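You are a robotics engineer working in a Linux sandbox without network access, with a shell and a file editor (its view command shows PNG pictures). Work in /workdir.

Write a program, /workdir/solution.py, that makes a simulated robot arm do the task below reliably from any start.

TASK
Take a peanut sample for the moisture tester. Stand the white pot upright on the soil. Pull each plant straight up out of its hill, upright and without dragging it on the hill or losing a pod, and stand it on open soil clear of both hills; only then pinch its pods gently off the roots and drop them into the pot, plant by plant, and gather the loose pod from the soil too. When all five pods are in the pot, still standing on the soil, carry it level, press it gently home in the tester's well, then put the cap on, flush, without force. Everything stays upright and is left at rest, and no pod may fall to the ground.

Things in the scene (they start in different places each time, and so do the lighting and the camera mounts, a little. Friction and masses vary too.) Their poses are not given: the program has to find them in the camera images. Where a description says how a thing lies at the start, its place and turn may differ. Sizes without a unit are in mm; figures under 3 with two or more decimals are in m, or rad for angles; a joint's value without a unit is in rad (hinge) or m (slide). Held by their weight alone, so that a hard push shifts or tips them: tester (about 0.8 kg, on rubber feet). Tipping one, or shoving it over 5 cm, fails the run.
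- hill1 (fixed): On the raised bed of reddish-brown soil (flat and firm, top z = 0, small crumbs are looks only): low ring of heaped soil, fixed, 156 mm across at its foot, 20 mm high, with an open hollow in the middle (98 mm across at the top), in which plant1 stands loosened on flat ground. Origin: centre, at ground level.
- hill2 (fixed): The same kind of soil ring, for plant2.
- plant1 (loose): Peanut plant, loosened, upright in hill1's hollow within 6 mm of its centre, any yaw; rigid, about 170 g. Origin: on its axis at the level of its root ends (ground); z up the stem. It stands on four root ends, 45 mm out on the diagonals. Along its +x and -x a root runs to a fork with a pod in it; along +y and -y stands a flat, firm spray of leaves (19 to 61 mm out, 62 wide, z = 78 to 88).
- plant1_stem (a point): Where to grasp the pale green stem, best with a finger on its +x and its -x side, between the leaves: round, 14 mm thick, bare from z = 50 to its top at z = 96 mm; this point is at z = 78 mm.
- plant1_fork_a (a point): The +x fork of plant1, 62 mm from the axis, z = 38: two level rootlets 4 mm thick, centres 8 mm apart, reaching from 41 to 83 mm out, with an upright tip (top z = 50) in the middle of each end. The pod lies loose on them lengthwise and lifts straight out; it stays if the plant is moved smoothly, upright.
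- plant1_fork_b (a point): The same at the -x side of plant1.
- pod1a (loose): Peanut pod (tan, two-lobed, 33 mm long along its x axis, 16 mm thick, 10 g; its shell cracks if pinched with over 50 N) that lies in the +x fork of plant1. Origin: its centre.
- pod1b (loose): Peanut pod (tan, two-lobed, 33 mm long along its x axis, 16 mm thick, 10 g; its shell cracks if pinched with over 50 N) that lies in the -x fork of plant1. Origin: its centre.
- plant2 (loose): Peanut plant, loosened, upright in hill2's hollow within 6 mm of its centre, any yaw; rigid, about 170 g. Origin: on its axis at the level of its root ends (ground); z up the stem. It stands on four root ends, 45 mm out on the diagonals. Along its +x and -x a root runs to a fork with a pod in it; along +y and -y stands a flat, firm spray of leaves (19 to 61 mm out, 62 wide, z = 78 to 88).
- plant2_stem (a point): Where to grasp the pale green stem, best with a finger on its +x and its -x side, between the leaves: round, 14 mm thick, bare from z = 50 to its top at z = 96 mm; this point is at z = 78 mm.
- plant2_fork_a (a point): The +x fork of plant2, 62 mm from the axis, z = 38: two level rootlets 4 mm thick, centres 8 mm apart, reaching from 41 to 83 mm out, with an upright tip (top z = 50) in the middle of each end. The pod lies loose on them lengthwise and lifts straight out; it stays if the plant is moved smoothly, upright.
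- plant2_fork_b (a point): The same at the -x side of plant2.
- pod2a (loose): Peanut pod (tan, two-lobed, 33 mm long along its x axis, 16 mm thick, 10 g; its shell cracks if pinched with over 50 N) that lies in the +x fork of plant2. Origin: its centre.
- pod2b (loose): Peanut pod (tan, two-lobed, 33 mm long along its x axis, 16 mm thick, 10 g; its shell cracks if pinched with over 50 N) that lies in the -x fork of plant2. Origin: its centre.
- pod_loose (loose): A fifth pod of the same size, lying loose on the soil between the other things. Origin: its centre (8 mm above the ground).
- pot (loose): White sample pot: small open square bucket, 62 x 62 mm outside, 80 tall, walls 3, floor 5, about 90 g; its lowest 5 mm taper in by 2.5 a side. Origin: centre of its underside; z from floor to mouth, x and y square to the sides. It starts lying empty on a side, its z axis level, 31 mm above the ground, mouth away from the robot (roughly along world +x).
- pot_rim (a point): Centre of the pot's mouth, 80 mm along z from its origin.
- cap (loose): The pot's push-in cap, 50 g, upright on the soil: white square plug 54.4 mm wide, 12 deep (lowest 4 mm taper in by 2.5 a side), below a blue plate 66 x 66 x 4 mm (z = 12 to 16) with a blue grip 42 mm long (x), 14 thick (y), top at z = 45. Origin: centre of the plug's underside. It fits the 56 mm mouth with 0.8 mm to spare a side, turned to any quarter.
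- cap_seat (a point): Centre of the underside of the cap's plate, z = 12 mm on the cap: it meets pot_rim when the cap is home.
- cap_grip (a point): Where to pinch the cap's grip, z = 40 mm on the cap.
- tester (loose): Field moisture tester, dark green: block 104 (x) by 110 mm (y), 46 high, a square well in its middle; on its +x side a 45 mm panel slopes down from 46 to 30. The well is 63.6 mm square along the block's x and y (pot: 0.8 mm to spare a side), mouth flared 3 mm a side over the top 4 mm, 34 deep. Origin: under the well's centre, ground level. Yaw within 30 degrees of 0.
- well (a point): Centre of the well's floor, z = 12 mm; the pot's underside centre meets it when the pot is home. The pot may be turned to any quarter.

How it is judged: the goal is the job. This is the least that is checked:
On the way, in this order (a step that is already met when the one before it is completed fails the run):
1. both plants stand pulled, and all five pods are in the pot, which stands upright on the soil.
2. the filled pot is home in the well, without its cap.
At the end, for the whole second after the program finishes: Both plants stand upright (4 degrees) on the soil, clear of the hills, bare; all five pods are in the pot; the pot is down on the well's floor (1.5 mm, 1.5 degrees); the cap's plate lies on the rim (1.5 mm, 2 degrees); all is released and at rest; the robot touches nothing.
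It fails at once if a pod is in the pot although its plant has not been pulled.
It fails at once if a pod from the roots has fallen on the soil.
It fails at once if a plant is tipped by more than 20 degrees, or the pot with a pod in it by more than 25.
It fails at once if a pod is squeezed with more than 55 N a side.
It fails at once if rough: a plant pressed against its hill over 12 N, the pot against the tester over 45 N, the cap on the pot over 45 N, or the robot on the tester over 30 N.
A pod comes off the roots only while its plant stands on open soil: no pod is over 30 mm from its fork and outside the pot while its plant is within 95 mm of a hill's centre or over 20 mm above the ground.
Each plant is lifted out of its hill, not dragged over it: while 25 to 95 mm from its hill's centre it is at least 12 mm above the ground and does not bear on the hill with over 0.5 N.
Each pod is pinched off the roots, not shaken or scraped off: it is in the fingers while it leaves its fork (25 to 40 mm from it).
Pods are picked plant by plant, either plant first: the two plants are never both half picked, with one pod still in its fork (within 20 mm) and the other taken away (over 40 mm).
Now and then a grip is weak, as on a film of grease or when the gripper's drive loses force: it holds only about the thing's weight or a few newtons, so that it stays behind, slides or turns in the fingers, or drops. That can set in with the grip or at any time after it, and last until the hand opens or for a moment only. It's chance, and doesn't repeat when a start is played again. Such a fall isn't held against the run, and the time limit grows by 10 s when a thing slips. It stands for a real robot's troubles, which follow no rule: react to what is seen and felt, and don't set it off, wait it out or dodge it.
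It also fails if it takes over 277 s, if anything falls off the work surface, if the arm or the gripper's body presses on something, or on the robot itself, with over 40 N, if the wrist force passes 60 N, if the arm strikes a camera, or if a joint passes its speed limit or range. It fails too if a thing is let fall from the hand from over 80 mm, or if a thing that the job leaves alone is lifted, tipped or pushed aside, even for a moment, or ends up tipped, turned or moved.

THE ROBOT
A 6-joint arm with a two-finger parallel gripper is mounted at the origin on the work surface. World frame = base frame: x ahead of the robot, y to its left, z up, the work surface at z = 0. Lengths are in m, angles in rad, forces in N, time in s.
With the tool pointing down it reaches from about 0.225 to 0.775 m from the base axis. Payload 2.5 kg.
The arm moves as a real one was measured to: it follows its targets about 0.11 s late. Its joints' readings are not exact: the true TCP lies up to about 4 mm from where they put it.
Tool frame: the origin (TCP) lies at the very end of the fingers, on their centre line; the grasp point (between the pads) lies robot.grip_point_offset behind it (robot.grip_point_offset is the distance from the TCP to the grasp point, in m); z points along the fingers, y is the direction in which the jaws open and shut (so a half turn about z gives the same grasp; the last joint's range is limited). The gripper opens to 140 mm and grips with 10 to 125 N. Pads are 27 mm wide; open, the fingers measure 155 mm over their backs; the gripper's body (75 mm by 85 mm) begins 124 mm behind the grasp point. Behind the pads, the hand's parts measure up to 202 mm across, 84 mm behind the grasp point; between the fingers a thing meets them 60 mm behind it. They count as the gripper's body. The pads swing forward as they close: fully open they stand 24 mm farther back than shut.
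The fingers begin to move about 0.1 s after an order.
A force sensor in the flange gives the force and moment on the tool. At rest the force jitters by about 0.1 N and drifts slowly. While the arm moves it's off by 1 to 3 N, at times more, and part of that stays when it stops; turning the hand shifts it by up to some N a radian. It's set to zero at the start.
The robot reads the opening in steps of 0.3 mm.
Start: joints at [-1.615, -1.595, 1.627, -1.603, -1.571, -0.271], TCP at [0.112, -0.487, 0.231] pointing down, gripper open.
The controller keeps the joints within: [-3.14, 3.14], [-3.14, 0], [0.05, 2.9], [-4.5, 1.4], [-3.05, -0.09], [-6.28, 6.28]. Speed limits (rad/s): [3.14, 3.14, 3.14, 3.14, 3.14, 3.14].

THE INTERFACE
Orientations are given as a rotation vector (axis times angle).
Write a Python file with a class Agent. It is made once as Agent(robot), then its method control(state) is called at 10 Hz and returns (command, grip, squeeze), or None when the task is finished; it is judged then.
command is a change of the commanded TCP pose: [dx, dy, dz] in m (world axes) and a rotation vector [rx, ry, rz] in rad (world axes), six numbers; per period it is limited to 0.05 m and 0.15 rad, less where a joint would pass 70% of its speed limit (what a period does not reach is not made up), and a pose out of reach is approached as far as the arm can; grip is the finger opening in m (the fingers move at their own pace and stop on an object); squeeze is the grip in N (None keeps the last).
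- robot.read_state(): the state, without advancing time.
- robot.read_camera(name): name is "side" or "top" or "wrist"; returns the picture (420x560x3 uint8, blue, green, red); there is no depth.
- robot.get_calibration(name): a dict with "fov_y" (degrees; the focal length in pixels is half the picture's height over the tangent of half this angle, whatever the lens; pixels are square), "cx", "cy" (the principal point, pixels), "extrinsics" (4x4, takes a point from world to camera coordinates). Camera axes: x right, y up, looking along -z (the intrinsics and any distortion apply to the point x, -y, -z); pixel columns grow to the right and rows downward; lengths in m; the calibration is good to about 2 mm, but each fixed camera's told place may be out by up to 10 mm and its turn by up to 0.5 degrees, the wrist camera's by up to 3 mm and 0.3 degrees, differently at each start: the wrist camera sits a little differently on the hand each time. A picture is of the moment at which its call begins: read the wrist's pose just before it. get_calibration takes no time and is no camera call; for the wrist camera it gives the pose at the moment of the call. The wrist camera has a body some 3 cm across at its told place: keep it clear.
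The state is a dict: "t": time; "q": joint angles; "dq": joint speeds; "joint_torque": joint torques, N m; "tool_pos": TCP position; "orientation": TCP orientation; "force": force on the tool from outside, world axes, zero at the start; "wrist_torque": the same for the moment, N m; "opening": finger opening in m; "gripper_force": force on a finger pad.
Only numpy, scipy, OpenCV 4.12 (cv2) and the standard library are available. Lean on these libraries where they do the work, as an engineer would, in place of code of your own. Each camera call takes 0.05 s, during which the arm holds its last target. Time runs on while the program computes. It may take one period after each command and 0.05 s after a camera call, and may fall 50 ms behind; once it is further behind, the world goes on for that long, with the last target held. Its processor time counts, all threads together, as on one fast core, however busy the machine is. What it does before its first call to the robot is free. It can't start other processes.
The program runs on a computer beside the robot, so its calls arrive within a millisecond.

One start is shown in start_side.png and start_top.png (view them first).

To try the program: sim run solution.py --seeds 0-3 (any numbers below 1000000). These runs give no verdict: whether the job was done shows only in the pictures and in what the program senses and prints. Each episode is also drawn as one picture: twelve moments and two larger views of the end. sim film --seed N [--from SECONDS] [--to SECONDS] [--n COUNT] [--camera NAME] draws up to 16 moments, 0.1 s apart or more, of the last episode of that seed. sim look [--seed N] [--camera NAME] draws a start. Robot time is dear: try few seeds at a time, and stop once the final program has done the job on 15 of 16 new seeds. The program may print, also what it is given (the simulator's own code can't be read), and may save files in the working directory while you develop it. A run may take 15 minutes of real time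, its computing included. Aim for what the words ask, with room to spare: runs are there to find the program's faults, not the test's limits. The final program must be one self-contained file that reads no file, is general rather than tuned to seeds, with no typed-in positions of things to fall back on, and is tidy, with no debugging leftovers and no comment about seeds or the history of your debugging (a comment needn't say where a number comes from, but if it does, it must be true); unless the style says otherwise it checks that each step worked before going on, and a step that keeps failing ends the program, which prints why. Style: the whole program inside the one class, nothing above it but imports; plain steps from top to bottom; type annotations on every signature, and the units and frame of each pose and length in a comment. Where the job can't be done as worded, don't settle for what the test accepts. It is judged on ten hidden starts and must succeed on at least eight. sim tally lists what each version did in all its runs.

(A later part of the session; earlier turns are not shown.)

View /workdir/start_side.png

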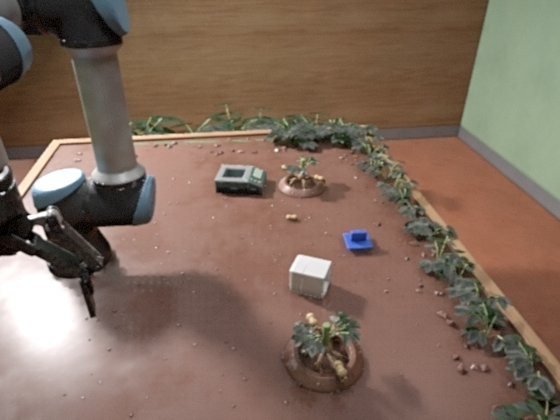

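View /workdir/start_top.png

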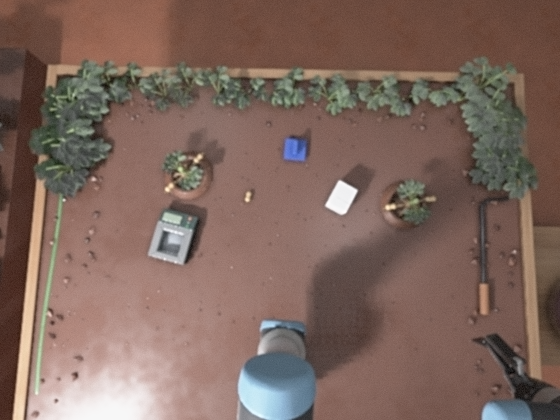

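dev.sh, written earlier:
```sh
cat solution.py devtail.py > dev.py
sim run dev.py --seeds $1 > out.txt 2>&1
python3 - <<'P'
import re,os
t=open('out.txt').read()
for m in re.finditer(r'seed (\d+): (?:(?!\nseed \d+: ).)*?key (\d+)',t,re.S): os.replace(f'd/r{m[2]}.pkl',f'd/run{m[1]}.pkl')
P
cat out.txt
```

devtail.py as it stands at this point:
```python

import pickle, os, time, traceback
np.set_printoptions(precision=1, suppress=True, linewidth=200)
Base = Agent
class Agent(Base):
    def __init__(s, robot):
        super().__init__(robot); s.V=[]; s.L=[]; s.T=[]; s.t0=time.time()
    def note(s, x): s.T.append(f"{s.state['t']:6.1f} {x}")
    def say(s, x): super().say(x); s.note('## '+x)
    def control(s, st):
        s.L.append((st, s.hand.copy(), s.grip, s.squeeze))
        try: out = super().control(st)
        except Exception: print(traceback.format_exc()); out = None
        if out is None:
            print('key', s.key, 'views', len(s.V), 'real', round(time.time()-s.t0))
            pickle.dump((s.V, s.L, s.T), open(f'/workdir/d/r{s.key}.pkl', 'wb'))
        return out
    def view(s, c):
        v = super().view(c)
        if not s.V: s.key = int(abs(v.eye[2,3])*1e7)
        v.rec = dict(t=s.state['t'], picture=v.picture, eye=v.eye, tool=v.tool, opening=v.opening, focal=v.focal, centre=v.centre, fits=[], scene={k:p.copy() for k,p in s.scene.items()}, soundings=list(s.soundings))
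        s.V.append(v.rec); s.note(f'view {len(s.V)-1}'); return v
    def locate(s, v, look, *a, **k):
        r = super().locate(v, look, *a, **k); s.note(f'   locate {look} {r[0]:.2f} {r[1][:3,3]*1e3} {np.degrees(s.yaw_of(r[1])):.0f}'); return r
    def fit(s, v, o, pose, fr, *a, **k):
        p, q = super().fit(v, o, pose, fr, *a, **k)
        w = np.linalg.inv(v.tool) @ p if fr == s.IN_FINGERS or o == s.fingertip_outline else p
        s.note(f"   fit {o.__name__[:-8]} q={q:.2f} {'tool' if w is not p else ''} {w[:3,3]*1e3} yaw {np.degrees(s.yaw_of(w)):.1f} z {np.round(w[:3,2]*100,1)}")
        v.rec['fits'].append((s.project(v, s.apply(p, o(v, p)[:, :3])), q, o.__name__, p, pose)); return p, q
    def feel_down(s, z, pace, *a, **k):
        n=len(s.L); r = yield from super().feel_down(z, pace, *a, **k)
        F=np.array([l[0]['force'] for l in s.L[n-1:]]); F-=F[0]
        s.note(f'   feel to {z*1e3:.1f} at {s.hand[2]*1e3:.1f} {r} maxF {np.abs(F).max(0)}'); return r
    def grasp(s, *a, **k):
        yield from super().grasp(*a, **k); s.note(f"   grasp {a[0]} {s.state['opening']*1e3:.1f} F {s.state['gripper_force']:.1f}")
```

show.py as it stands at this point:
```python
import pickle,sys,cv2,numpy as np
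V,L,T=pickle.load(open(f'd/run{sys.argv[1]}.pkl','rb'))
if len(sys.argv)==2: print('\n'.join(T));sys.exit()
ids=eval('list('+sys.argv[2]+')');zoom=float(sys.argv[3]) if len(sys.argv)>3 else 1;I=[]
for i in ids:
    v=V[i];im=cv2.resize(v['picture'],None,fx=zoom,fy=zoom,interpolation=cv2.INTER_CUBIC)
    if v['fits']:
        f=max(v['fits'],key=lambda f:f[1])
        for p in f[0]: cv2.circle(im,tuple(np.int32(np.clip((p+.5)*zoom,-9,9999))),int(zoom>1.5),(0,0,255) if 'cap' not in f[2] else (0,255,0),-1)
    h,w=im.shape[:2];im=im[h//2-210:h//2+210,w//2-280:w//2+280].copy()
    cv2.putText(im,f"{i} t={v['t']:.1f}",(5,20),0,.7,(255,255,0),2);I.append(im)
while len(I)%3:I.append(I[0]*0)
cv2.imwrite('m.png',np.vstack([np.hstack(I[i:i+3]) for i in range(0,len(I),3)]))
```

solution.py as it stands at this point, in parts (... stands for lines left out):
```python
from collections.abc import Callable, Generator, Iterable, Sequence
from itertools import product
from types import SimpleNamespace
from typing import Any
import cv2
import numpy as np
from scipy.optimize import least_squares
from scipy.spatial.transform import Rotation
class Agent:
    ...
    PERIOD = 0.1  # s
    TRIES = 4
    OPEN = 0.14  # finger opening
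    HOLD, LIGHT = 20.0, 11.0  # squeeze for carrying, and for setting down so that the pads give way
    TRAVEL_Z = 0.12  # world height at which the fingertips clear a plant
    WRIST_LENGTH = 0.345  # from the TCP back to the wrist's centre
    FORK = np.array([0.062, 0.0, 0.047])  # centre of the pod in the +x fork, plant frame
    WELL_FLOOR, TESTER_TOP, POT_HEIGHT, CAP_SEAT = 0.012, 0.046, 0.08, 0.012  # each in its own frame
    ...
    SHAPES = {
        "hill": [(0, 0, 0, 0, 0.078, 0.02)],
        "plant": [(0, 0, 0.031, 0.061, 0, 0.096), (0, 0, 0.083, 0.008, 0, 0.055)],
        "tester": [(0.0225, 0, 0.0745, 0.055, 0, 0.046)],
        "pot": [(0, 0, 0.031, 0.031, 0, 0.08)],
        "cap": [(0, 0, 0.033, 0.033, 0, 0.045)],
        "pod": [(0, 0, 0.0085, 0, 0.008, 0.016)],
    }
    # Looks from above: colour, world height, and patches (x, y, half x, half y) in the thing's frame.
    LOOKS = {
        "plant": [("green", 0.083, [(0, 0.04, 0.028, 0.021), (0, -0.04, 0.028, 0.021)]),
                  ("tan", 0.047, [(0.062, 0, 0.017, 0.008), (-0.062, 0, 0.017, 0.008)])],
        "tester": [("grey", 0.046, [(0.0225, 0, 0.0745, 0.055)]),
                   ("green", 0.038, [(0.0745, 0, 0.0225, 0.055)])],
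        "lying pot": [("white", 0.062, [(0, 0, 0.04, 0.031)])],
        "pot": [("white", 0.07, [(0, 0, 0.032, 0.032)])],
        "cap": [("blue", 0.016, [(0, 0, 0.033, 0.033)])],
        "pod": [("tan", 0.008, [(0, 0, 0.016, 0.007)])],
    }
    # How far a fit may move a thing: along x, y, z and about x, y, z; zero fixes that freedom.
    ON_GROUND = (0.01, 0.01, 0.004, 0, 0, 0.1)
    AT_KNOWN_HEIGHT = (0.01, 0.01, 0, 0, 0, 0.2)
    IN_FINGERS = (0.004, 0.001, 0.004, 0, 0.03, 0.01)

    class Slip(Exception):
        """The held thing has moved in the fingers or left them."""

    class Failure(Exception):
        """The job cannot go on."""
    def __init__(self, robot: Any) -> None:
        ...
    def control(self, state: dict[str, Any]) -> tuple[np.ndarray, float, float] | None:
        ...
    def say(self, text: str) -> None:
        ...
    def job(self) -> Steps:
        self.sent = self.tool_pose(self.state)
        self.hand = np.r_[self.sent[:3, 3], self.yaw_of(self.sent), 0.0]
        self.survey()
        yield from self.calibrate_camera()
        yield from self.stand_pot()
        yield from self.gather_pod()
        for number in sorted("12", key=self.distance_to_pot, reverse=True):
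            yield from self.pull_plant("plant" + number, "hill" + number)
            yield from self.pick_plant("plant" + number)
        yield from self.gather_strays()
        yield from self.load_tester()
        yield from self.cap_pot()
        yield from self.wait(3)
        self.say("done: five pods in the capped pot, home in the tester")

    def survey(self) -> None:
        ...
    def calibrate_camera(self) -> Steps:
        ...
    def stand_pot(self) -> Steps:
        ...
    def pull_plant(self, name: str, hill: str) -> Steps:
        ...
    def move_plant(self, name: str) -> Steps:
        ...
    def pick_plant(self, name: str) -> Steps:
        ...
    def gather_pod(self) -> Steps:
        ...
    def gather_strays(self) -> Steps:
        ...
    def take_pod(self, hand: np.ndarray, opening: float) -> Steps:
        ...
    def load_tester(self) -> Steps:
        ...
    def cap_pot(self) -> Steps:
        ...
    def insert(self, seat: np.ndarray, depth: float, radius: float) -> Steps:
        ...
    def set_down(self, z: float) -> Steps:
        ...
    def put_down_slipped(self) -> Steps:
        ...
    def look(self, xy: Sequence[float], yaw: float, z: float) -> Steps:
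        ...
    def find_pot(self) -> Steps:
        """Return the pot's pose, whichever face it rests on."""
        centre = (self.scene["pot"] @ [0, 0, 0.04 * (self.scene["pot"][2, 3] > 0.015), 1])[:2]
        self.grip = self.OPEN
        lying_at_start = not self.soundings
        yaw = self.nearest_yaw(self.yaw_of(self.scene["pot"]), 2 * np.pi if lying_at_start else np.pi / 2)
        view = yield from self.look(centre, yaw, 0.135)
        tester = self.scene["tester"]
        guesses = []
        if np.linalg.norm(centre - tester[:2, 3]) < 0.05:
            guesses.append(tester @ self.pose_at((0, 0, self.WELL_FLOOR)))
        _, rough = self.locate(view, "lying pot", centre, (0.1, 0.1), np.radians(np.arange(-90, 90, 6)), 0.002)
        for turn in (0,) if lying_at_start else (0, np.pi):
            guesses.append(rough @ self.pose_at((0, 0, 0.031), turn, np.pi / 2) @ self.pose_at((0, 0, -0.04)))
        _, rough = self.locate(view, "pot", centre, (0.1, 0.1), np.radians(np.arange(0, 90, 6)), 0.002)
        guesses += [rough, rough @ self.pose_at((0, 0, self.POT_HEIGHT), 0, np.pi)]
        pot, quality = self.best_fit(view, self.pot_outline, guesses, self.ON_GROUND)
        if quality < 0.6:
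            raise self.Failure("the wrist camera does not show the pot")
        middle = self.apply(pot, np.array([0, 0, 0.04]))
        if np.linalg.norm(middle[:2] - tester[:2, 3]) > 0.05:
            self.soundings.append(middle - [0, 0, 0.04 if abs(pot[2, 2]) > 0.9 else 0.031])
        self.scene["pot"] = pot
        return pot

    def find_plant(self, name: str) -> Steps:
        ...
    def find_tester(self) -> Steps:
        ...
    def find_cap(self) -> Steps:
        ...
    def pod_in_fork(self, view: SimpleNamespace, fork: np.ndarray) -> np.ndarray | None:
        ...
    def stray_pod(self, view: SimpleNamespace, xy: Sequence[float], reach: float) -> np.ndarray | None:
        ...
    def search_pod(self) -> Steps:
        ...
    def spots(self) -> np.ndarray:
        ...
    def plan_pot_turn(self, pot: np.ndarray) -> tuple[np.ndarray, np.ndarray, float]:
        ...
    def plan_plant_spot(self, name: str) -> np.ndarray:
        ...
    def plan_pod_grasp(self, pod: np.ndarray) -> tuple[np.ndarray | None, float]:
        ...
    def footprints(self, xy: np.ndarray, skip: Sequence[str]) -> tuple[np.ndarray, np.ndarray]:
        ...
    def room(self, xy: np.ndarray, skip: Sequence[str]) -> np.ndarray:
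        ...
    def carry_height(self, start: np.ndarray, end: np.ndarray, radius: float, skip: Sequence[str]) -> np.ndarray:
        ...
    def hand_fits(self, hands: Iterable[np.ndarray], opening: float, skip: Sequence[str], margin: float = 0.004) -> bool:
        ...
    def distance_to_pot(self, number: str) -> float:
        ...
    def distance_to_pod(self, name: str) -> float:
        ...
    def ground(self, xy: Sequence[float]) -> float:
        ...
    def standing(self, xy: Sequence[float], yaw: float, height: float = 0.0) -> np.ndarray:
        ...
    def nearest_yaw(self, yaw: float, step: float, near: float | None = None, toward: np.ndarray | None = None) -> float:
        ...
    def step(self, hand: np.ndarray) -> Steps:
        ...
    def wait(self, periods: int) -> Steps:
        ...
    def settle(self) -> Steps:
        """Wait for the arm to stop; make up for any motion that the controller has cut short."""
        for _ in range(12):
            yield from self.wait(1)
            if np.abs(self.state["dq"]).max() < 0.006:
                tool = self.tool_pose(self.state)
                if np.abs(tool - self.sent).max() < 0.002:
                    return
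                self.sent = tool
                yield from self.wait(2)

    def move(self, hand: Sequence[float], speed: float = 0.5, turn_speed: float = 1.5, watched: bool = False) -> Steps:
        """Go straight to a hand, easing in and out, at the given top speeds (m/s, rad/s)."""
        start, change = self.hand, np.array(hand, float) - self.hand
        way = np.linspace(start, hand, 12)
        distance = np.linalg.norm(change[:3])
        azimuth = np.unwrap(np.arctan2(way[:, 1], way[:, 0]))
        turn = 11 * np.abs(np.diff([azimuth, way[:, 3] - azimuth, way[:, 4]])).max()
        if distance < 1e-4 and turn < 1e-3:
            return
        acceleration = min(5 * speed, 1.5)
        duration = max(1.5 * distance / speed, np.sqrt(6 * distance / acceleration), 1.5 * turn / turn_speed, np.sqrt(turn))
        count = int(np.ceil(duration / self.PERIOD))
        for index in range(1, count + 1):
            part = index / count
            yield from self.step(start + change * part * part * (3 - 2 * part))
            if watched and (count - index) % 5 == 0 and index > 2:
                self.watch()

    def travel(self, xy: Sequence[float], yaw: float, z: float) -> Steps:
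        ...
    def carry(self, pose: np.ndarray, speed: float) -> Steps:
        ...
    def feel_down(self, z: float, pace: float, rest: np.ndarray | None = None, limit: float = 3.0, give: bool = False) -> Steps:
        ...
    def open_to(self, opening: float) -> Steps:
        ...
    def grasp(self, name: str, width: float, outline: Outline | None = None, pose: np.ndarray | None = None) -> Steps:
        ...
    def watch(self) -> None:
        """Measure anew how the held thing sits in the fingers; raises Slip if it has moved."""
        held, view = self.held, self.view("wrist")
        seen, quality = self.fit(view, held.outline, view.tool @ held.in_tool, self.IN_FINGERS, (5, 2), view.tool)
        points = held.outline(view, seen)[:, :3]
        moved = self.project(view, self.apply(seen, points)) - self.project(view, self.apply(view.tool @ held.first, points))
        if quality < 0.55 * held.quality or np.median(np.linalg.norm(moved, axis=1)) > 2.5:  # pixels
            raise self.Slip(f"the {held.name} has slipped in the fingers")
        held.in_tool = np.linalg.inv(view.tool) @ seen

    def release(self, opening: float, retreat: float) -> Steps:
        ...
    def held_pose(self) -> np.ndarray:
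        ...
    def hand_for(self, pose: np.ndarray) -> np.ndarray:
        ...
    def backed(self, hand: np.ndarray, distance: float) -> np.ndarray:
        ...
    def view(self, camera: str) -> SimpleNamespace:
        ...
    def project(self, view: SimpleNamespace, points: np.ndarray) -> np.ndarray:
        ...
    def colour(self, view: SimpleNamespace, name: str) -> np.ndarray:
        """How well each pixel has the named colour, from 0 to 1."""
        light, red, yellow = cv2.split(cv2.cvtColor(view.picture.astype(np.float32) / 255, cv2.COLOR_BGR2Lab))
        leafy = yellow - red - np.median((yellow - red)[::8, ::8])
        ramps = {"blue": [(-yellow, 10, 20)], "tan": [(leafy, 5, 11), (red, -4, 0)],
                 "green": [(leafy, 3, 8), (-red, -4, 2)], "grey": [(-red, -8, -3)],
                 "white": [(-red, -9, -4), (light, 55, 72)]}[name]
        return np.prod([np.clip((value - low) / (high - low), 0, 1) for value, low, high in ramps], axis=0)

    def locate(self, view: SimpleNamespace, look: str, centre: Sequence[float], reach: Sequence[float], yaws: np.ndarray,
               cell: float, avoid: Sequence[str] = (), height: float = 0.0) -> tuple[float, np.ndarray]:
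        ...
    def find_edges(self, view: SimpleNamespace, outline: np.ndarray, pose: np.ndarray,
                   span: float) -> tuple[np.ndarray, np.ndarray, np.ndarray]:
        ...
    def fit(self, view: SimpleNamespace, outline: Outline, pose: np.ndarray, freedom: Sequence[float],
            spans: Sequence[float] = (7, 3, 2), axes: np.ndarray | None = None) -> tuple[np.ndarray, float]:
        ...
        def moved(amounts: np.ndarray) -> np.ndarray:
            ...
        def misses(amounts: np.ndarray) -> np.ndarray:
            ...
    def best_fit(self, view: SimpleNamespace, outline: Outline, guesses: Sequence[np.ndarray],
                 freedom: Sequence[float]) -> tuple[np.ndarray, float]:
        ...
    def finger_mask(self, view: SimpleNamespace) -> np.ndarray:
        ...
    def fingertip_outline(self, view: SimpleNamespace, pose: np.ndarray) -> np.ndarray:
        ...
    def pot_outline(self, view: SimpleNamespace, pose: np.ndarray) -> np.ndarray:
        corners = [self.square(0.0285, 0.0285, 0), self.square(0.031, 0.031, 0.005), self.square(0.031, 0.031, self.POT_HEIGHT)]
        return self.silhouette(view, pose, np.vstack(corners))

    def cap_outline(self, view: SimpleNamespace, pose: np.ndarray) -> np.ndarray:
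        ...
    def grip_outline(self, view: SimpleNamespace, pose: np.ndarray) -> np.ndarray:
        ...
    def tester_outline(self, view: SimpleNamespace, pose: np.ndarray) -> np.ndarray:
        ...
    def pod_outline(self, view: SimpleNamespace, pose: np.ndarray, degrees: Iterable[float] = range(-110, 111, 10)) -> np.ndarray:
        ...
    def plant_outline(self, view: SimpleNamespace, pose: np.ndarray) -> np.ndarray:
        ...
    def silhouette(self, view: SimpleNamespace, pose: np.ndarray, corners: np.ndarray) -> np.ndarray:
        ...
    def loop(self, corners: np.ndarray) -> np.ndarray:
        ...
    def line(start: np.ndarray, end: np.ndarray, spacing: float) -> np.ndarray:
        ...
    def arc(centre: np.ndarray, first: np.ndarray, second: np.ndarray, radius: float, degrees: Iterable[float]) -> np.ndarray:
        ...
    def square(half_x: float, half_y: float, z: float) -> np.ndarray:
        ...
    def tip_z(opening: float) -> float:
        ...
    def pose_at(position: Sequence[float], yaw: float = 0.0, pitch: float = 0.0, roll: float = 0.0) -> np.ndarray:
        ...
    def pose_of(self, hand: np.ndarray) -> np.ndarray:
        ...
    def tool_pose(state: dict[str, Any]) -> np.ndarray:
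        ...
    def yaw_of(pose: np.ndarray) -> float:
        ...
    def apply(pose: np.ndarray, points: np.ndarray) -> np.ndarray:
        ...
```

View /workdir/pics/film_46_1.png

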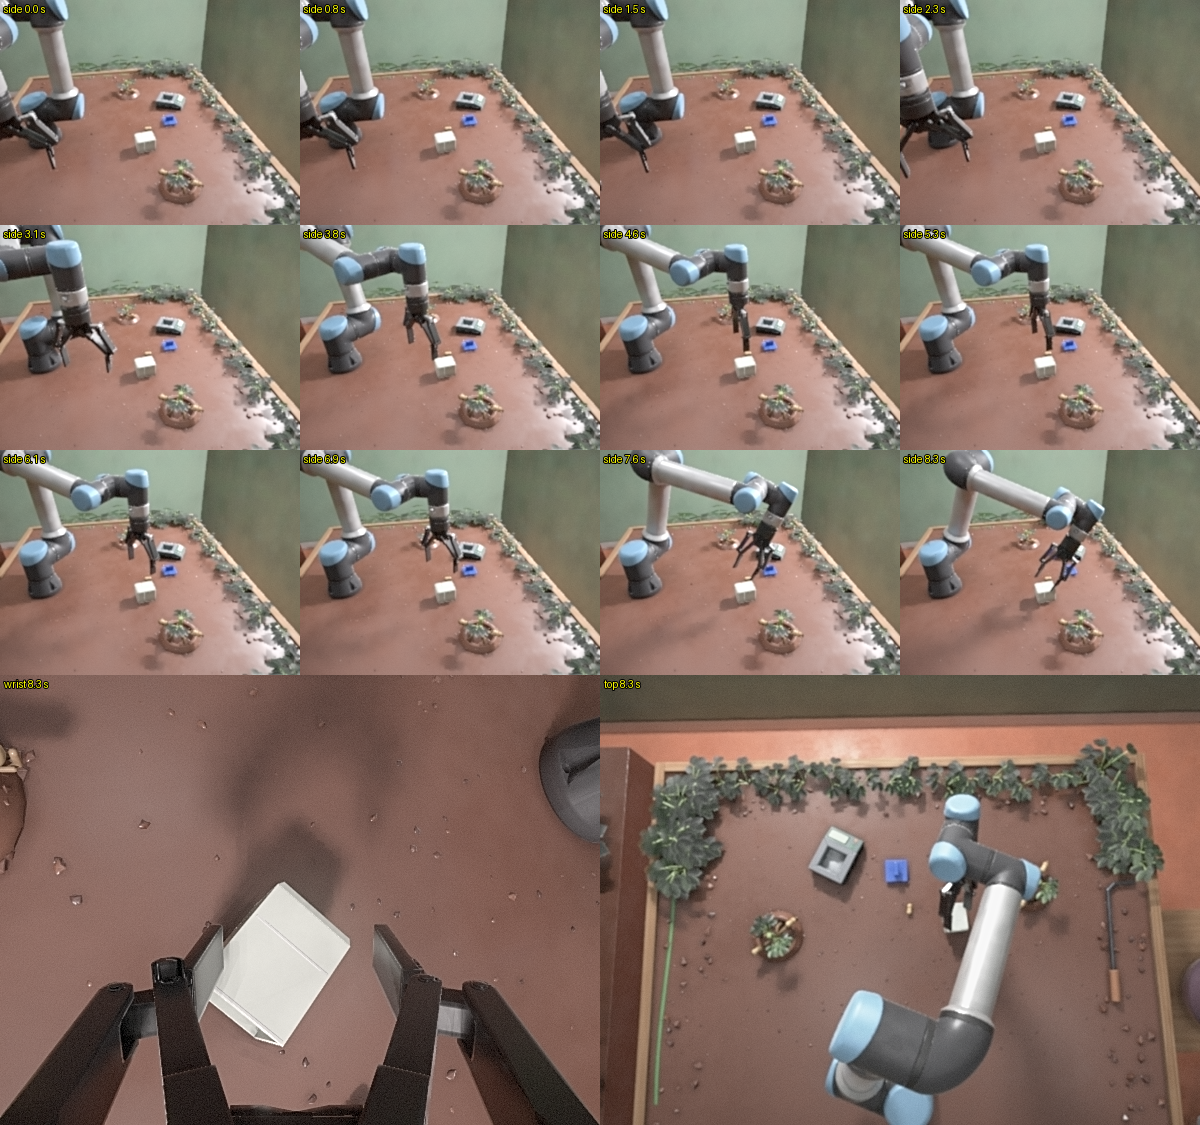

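```bash
cd /workdir; cat > ed.py <<'E'
s=open('solution.py').read()
def rep(a,b,n=1):
    global s
    assert s.count(a)==n,(a,s.count(a)); s=s.replace(a,b)
def between(a,b,new):
    global s
    i=s.index(a);j=s.index(b,i);s=s[:i]+new+s[j:]
def save(): open('solution.py','w').write(s)
E
python3 - <<'E'
from ed import *
rep("self.yaw_of(self.sent), 0.0]","np.arctan2(self.sent[1, 0], self.sent[0, 0]), 0.0]")
rep("np.diff([azimuth, way[:, 3] - azimuth, way[:, 4]])).max()","np.diff([azimuth, way[:, 3] - azimuth, way[:, 3], way[:, 4]])).max()")
rep("turn_speed: float = 1.5","turn_speed: float = 1.35")
rep("speed: float = 0.5,","speed: float = 0.45,")
rep("""                self.sent = tool
                yield from self.wait(2)
""","""                self.sent = tool
                yield from self.wait(2)
        raise self.Failure("the arm does not reach its target")
""")
rep("for _ in range(12):\n            yield from self.wait(1)\n            if np.abs(self.state[\"dq\"])","for _ in range(25):\n            yield from self.wait(1)\n            if np.abs(self.state[\"dq\"])")
save()
t=open('devtail.py').read()
t=t.replace("""            pickle.dump((s.V, s.L, s.T), open(f'/workdir/d/r{s.key}.pkl', 'wb'))
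""","""        s.f = s.f or open(f'/workdir/d/r{s.key}.pkl', 'wb')
        pickle.dump((s.V[s.n[0]:], s.L[s.n[1]:], s.T[s.n[2]:]), s.f); s.f.flush(); s.n = len(s.V), len(s.L), len(s.T)
""").replace("s.V=[];","s.f=None; s.n=(0,0,0); s.V=[];").replace("print('key', s.key, 'views'","print('views'").replace("s.key = int(abs(v.eye[2,3])*1e7)","s.key = int(abs(v.eye[2,3])*1e7); print('key', s.key)")
open('devtail.py','w').write(t)
open('load.py','w').write('''import pickle
def load(k):
    V,L,T=[],[],[];f=open(f'd/run{k}.pkl','rb')
    while True:
        try: a,b,c=pickle.load(f)
        except Exception: return V,L,T
        V+=a;L+=b;T+=c
''')
t=open('show.py').read().replace("pickle.load(open(f'd/run{sys.argv[1]}.pkl','rb'))","__import__('load').load(sys.argv[1])");open('show.py','w').write(t)
E
time sh dev.sh 0-1; python3 show.py 0
```

```text
seed 0: ran (18.44 s, 1.39 s of it while the program computed)
  peaks (forces smoothed over 0.04 s; joint_speed as a share of its limit): {'wrist_N': 29.86, 'joint_speed': 0.42}
  printed:
    key 11552123
      11.5 s  the pot has slipped in the fingers; putting it down to start again
      17.1 s  stopped: the wrist camera does not show the pot
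    views 9 real 82
seed 1: ran (17.39 s, 1.04 s of it while the program computed)
  peaks (forces smoothed over 0.04 s; joint_speed as a share of its limit): {'wrist_N': 4.68, 'joint_speed': 0.69}
  printed:
    key 11706771
      16.0 s  stopped: the wrist camera does not show the pot
    views 9 real 74
seed 0 drawn, picture: /workdir/pics/film_48_0.png
seed 1 drawn, picture: /workdir/pics/film_48_1.png
2 run
   0.0 view 0
   0.0    locate plant 0.59 [ 545. -363.    0.] 40
   0.0    locate plant 0.52 [599. 240.   0.] -40
   0.0    locate tester 0.63 [434. 357.   0.] 20
   0.0    locate cap 0.74 [623.  -3.   0.] -20
   0.0    locate lying pot 0.65 [ 479. -147.    0.] -0
   0.0    locate pod 0.78 [464.  15.   0.] 70
   0.9 view 1
   0.9    fit fingertip q=0.76 tool [-1.3 -0.2 -2.1] yaw -0.0 z [  0.   0. 100.]
   1.2 view 2
   1.2    fit fingertip q=0.79 tool [-1.3 -0.2 -2.4] yaw -0.0 z [  0.  -0. 100.]
   1.6 view 3
   1.6    fit fingertip q=0.94 tool [-1.4 -0.3 -2.4] yaw -0.0 z [ -0.  -0. 100.]
   3.6 view 4
   3.6    locate lying pot 0.97 [ 475. -151.    0.] 6
   3.6    locate pot 0.73 [ 471. -153.    0.] 6
   3.6    fit pot q=0.93  [ 433.8 -155.4   29.4] yaw 5.8 z [99.5 10.1  0. ]
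   3.6    fit pot q=0.47  [ 475.5 -152.3    3.3] yaw 5.9 z [  0.   0. 100.]
   3.6    fit pot q=0.44  [ 475.4 -152.4   88.2] yaw 6.1 z [   0.    0. -100.]
   6.7 view 5
   6.7    fit pot q=0.97 tool [-32.2   0.4   6.3] yaw 179.4 z [ 78.1  -0.8 -62.4]
   6.7    grasp pot 61.7 F 20.4
   7.5 view 6
   7.5    fit pot q=0.99 tool [-32.2   0.4   7.1] yaw 179.4 z [ 76.5  -0.8 -64.4]
  11.5 view 7
  11.5    fit pot q=1.00 tool [-32.1   0.6   4.7] yaw 179.4 z [ 81.2  -0.9 -58.4]
  11.5 ## the pot has slipped in the fingers; putting it down to start again
  13.7    feel to 15.0 at 27.7 True maxF [ 4.6  1.6 26.2]
  17.1 view 8
  17.1    locate lying pot 0.32 [417.4 310.8  -1.6] 24
  17.1    locate pot 0.38 [417.4 308.8  -1.6] 24
  17.1    fit pot q=0.38  [379.1 298.6  22.3] yaw 27.0 z [89.1 45.4  0. ]
  17.1    fit pot q=0.41  [451.  335.6  22.6] yaw -152.5 z [-88.7 -46.2   0. ]
  17.1    fit pot q=0.31  [419.3 323.9 -29.3] yaw 29.7 z [  0.   0. 100.]
  17.1    fit pot q=0.29  [417.5 318.3  57.1] yaw 26.1 z [   0.    0. -100.]
  17.1 ## stopped: the wrist camera does not show the pot

real	1m37.064s
user	0m0.174s
sys	0m0.070s
```

```bash
cd /workdir; python3 show.py 0 'range(4,9)'; cp m.png m0.png; python3 show.py 1 | tail -18; python3 show.py 1 'range(6,9)'; python3 -c "
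import cv2,numpy as np;cv2.imwrite('m.png',np.vstack([cv2.imread('m0.png'),cv2.imread('m.png')]))"
```

View /workdir/m.png

View /workdir/pics/film_48_1.png

```text
   3.8    fit pot q=0.33  [ 463.2 -148.8    3.3] yaw 7.6 z [  0.   0. 100.]
   3.8    fit pot q=0.45  [ 462.9 -148.3   78.7] yaw 6.0 z [   0.    0. -100.]
   6.3 view 5
   6.3    fit pot q=1.00 tool [-31.2   0.5   4.7] yaw 179.7 z [ 80.7  -0.4 -59.1]
   6.3    grasp pot 61.7 F 20.3
   7.1 view 6
   7.1    fit pot q=1.00 tool [-31.2   0.5   4.6] yaw 179.6 z [ 81.   -0.5 -58.7]
  10.4 view 7
  10.4    fit pot q=0.99 tool [-31.6   0.6   4.7] yaw 179.6 z [ 81.8  -0.6 -57.5]
  13.0    feel to 23.4 at 26.7 True maxF [2.1 1.  5.1]
  16.0 view 8
  16.0    locate lying pot 0.44 [611.  199.1  -0.8] 60
  16.0    locate pot 0.48 [611.  195.1  -0.8] 60
  16.0    fit pot q=0.40  [594.9 164.2  14.7] yaw 63.3 z [45.  89.3  0. ]
  16.0    fit pot q=0.42  [631.2 236.3  15.4] yaw -116.7 z [-45.  -89.3   0. ]
  16.0    fit pot q=0.40  [615.2 195.9  -5.9] yaw 63.2 z [  0.   0. 100.]
  16.0    fit pot q=0.42  [615.2 195.7  79.6] yaw 63.3 z [   0.    0. -100.]
  16.0 ## stopped: the wrist camera does not show the pot
```

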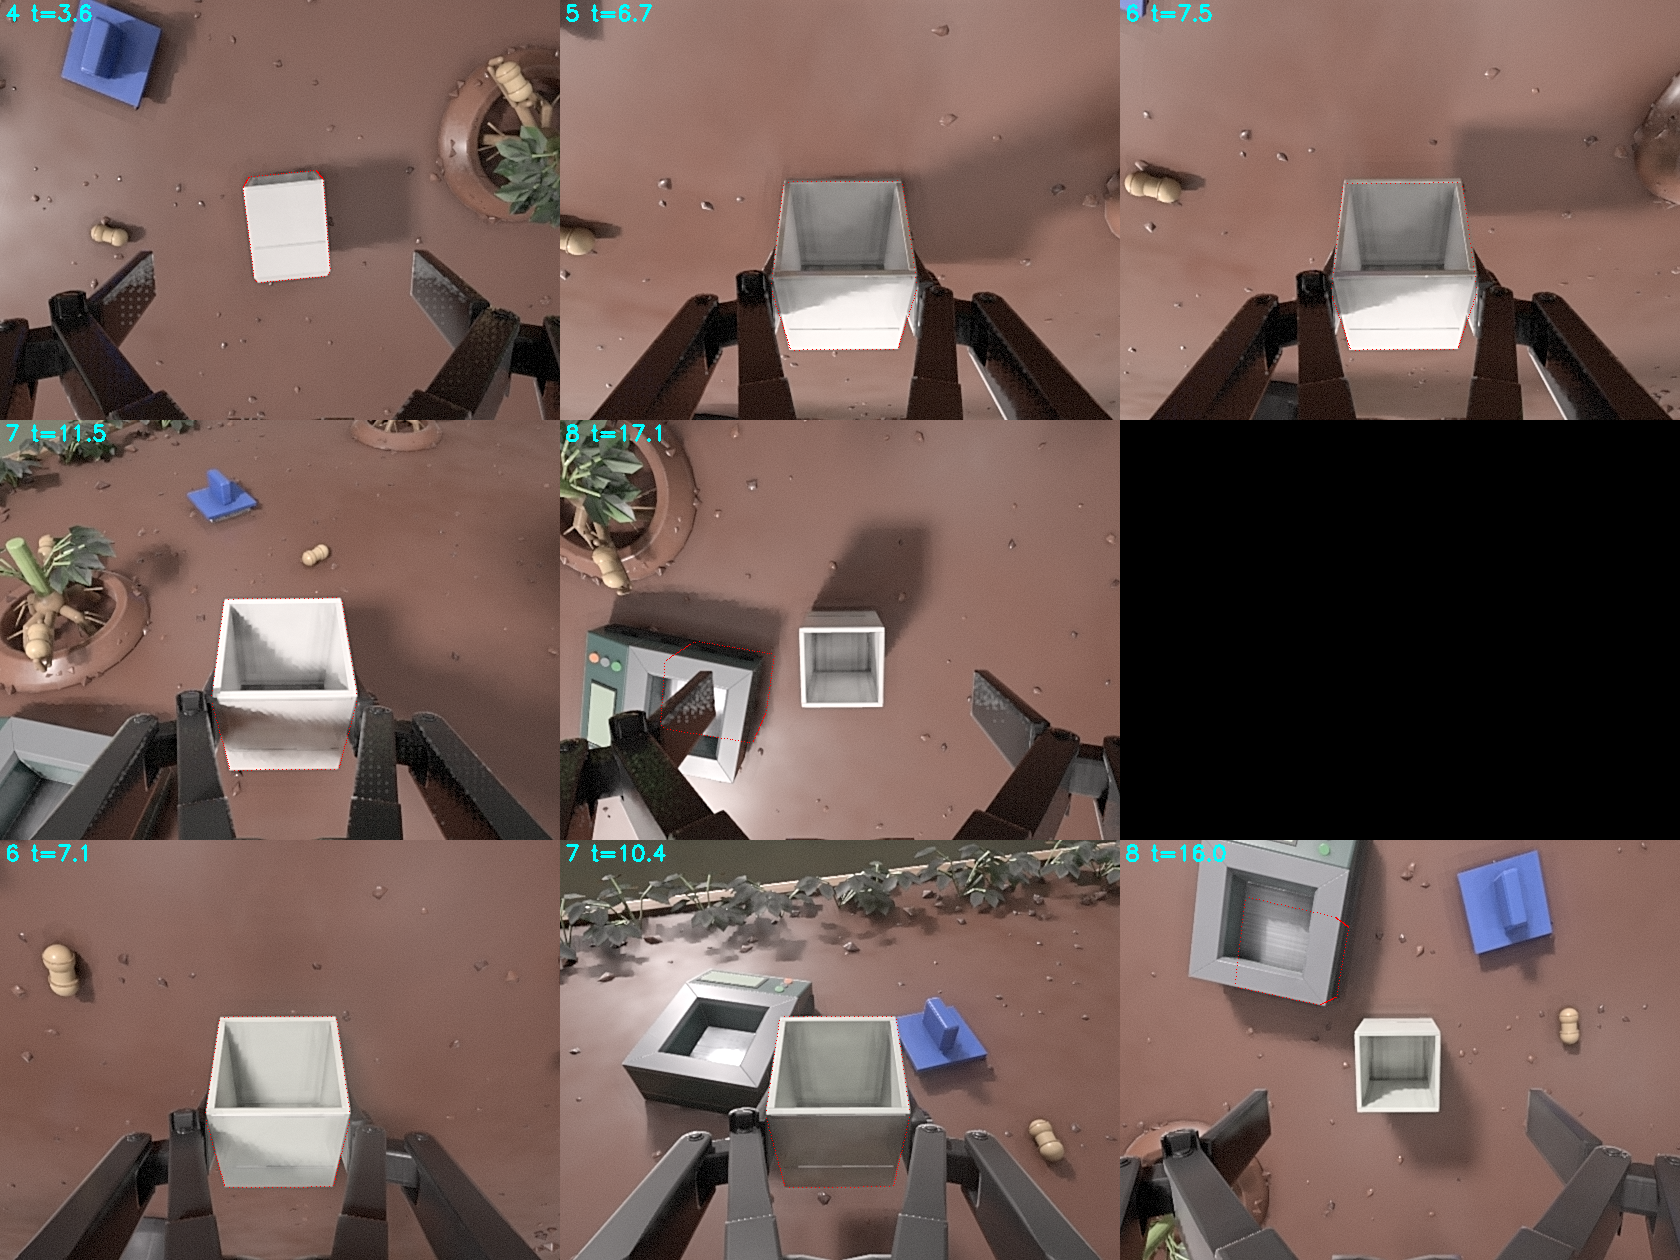

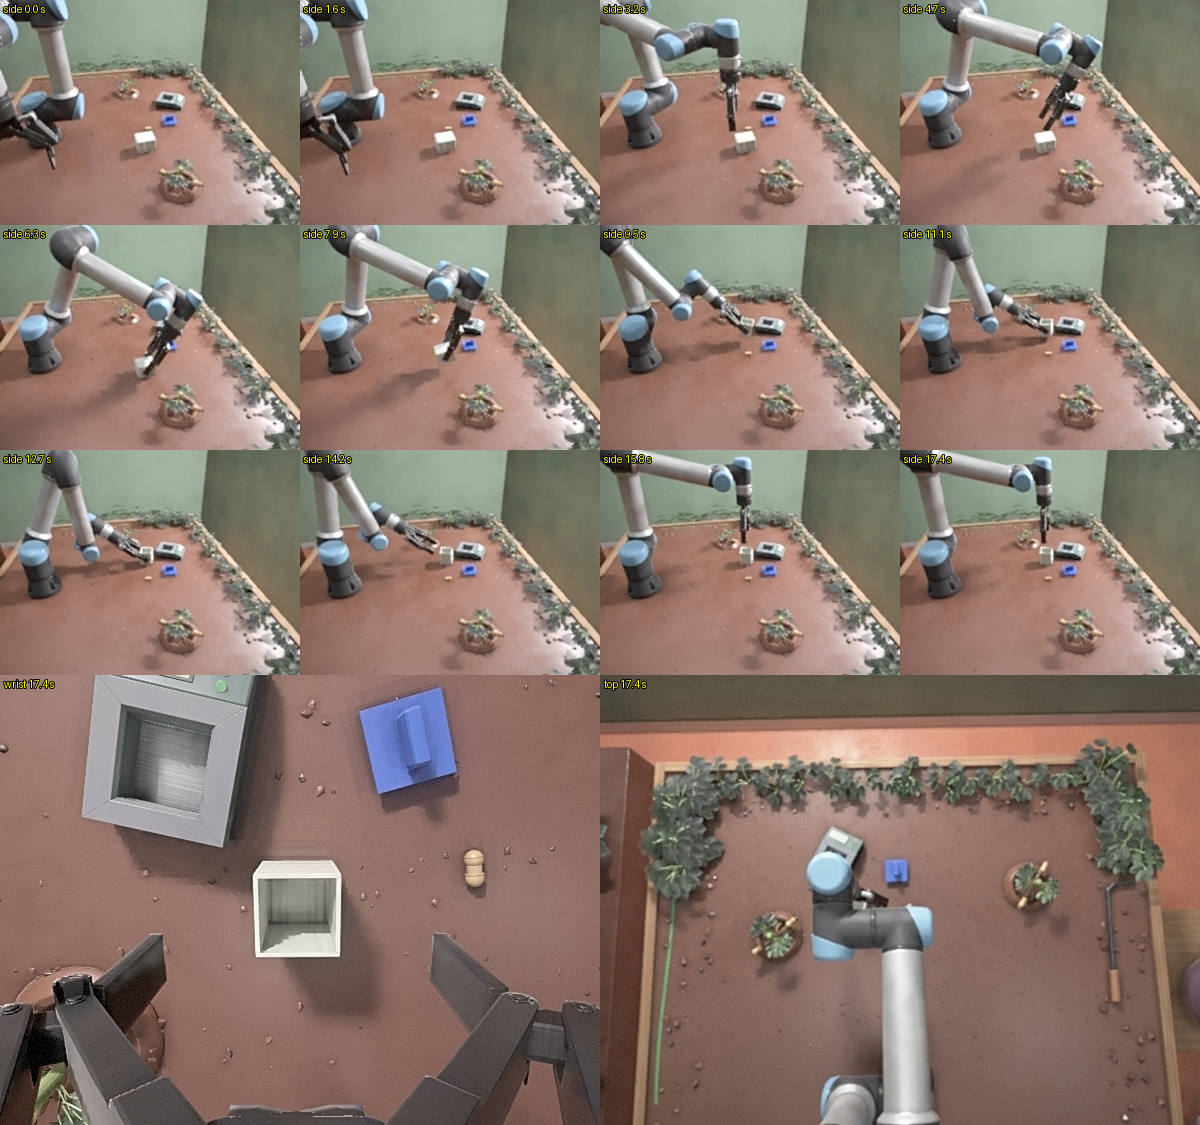

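```bash
cd /workdir; python3 - <<'E'
from load import *
import numpy as np
np.set_printoptions(precision=2,suppress=True,linewidth=200)
V,L,T=load(1)
for l in L:
    if abs(l[0]['dq']).max()>1.6: print(round(l[0]['t'],1),l[0]['q'],l[0]['dq'])
from ed import *
rep('''"pot": [("white", 0.07, [(0, 0, 0.032, 0.032)])],''','''"pot": [("grey", 0.08, [(0, 0, 0.031, 0.031)]),
                ("white", 0.08, [(0.0295, 0, 0.002, 0.031), (-0.0295, 0, 0.002, 0.031),
                                 (0, 0.0295, 0.031, 0.002), (0, -0.0295, 0.031, 0.002)])],''')
rep("(light, 55, 72)","(light, 50, 80)")
rep("IN_FINGERS = (0.004, 0.001, 0.004, 0, 0.03, 0.01)","IN_FINGERS = (0.004, 0.001, 0.002, 0, 0, 0.01)")
rep('''np.radians(np.arange(-90, 90, 6)), 0.002)''','''np.radians(np.arange(-90, 90, 6)), 0.002, ["tester"])''')
rep('''np.radians(np.arange(0, 90, 6)), 0.002)
        guesses += [rough,''','''np.radians(np.arange(0, 90, 4)), 0.0015, ["tester"])
        guesses += [rough,''')
rep('''        return self.silhouette(view, pose, np.vstack(corners))
''','''        outline = self.silhouette(view, pose, np.vstack(corners))
        if np.linalg.inv(view.eye @ pose)[2, 3] > 2 * self.POT_HEIGHT:  # the camera looks into the mouth
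            outline = np.vstack([outline, self.loop(self.square(0.028, 0.028, self.POT_HEIGHT))])
        return outline
''')
rep("> 2.5:  # pixels","> 3:  # pixels")
between("        distance = np.linalg.norm(change[:3])","        count = int(","""        wrists = np.array([self.backed(point, self.WRIST_LENGTH)[:3] for point in way])
        azimuth = np.unwrap(np.arctan2(wrists[:, 1], wrists[:, 0]))
        turn = 11 * np.abs(np.diff([azimuth, way[:, 3] - azimuth, way[:, 3], way[:, 4]])).max()
        distance, sweep = np.linalg.norm(change[:3]), 11 * np.linalg.norm(np.diff(wrists, axis=0), axis=1).max()
        if distance < 1e-4 and turn < 1e-3:
            return
        acceleration = min(5 * speed, 1.5)
        duration = max(1.5 * distance / speed, 1.5 * sweep / 0.45, 1.5 * turn / turn_speed,
                       np.sqrt(6 * distance / acceleration), np.sqrt(turn))
""")
save()
t=open('devtail.py').read()
t=t.replace("        v = super().view(c)\n","        t=time.time(); v = super().view(c); s.cam=getattr(s,'cam',0)+time.time()-t\n").replace("'real',","'cam', round(s.cam), 'real',")
open('devtail.py','w').write(t)
E
cat > re_.py <<'E'
import numpy as np,cv2,solution
from types import SimpleNamespace as NS
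from load import load
np.set_printoptions(precision=1,suppress=True,linewidth=200)
exec(open('solution.py').read()+open('devtail.py').read())
def get(run,i,cache={}):
    if run not in cache: cache[run]=load(run)
    r=cache[run][0][i];a=Agent(NS(grip_point_offset=.0188));a.state={'t':r['t']};a.scene=dict(r['scene']);a.soundings=list(r['soundings']);a.note=print
    v=NS(**r);v.ycc=cv2.cvtColor(v.picture,cv2.COLOR_BGR2YCrCb).astype('f4');v.rec={'fits':[]}
    def look(*x,**k):
        return v
        yield
    a.look=look;a.hand=np.r_[v.tool[:3,3],np.arctan2(v.tool[1,0],v.tool[0,0]),0];return a,v
def go(g):
    try:
        while True: next(g)
    except StopIteration as e: return e.value
E
python3 -c "
from re_ import *
for k in 0,1:
  for i in 4,8:
    a,v=get(k,i);go(a.find_pot())
  for i in 5,6,7:
    a,v=get(k,i);p=v.tool@np.linalg.inv(get(k,5)[1].tool)@get(k,5)[1].fits[0][4];a.fit(v,a.pot_outline,p,a.IN_FINGERS,(5,2),v.tool)
"
```

```text
14.8 [ 0.34 -1.65  2.57 -3.26 -2.01  0.41] [-0.43 -0.65 -0.5   1.77  0.61 -0.02]
14.9 [ 0.29 -1.72  2.51 -3.07 -1.95  0.41] [-0.54 -0.51 -0.75  2.09  0.75 -0.09]
15.0 [ 0.24 -1.75  2.43 -2.85 -1.87  0.39] [-0.58 -0.2  -0.99  2.18  0.78 -0.17]
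15.1 [ 0.18 -1.76  2.32 -2.64 -1.79  0.37] [-0.55  0.16 -1.15  2.1   0.73 -0.23]
15.2 [ 0.13 -1.73  2.2  -2.44 -1.73  0.35] [-0.47  0.44 -1.22  1.93  0.62 -0.25]
15.3 [ 0.09 -1.67  2.08 -2.25 -1.67  0.32] [-0.37  0.6  -1.2   1.69  0.49 -0.25]
   locate lying pot 0.96 [ 475. -151.    0.] 6
   locate pot 0.43 [ 476.  -151.5    0. ] -0
   fit pot q=0.93  [ 433.8 -155.4   29.4] yaw 5.8 z [99.5 10.1  0. ]
   fit pot q=0.41  [ 475.4 -150.8    3.8] yaw 5.8 z [  0.   0. 100.]
   fit pot q=0.54  [ 475.5 -152.2   88.3] yaw 5.9 z [   0.    0. -100.]
   locate lying pot 0.24 [341.4 228.8  -1.6] 54
   locate pot 0.75 [351.4 219.8  -1.6] 36
   fit pot q=0.32  [310.5 199.8   8.7] yaw 52.3 z [61.2 79.1  0. ]
   fit pot q=0.60  [365.5 262.9  -7.8] yaw -142.0 z [-78.9 -61.5   0. ]
   fit pot q=0.82  [350.4 220.5  -2.2] yaw 37.9 z [  0.   0. 100.]
   fit pot q=0.84  [350.7 220.3  84.2] yaw 37.9 z [   0.    0. -100.]
   fit pot q=0.65 tool [-32.3   0.7   4.6] yaw 179.3 z [ 81.9  -1.  -57.4]
   fit pot q=0.63 tool [-33.1   0.    5.7] yaw 179.8 z [ 81.9  -0.2 -57.4]
   fit pot q=0.69 tool [-30.2   1.4   1.2] yaw 179.3 z [ 81.9  -0.9 -57.4]
   locate lying pot 0.90 [ 467. -148.    0.] 6
   locate pot 0.43 [ 477.5 -148.5    0. ] 4
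   fit pot q=1.00  [ 422.4 -151.7   30.2] yaw 5.7 z [99.5  9.9  0. ]
   fit pot q=0.50  [ 471.1 -146.8  -17.5] yaw 5.7 z [  0.   0. 100.]
   fit pot q=0.70  [ 470.9 -146.8   67.5] yaw 5.8 z [   0.    0. -100.]
   locate lying pot 0.38 [511.  139.1  -0.8] -12
   locate pot 0.68 [512.5 139.1  -0.8] 76
   fit pot q=0.56  [464.1 151.4   5.6] yaw -14.1 z [ 97.  -24.3   0. ]
   fit pot q=0.60  [542.9 133.1   5.2] yaw 165.9 z [-97.   24.3   0. ]
   fit pot q=0.90  [511.3 139.8  -0.9] yaw 76.0 z [  0.   0. 100.]
   fit pot q=0.97  [511.4 139.8  84.5] yaw 75.9 z [   0.    0. -100.]
   fit pot q=0.70 tool [-31.9   0.5   5.3] yaw 179.7 z [ 81.9  -0.5 -57.4]
   fit pot q=0.76 tool [-31.8   0.4   5.1] yaw 179.7 z [ 81.9  -0.4 -57.4]
   fit pot q=0.81 tool [-31.9   0.7   5.3] yaw 179.5 z [ 81.9  -0.7 -57.4]
```

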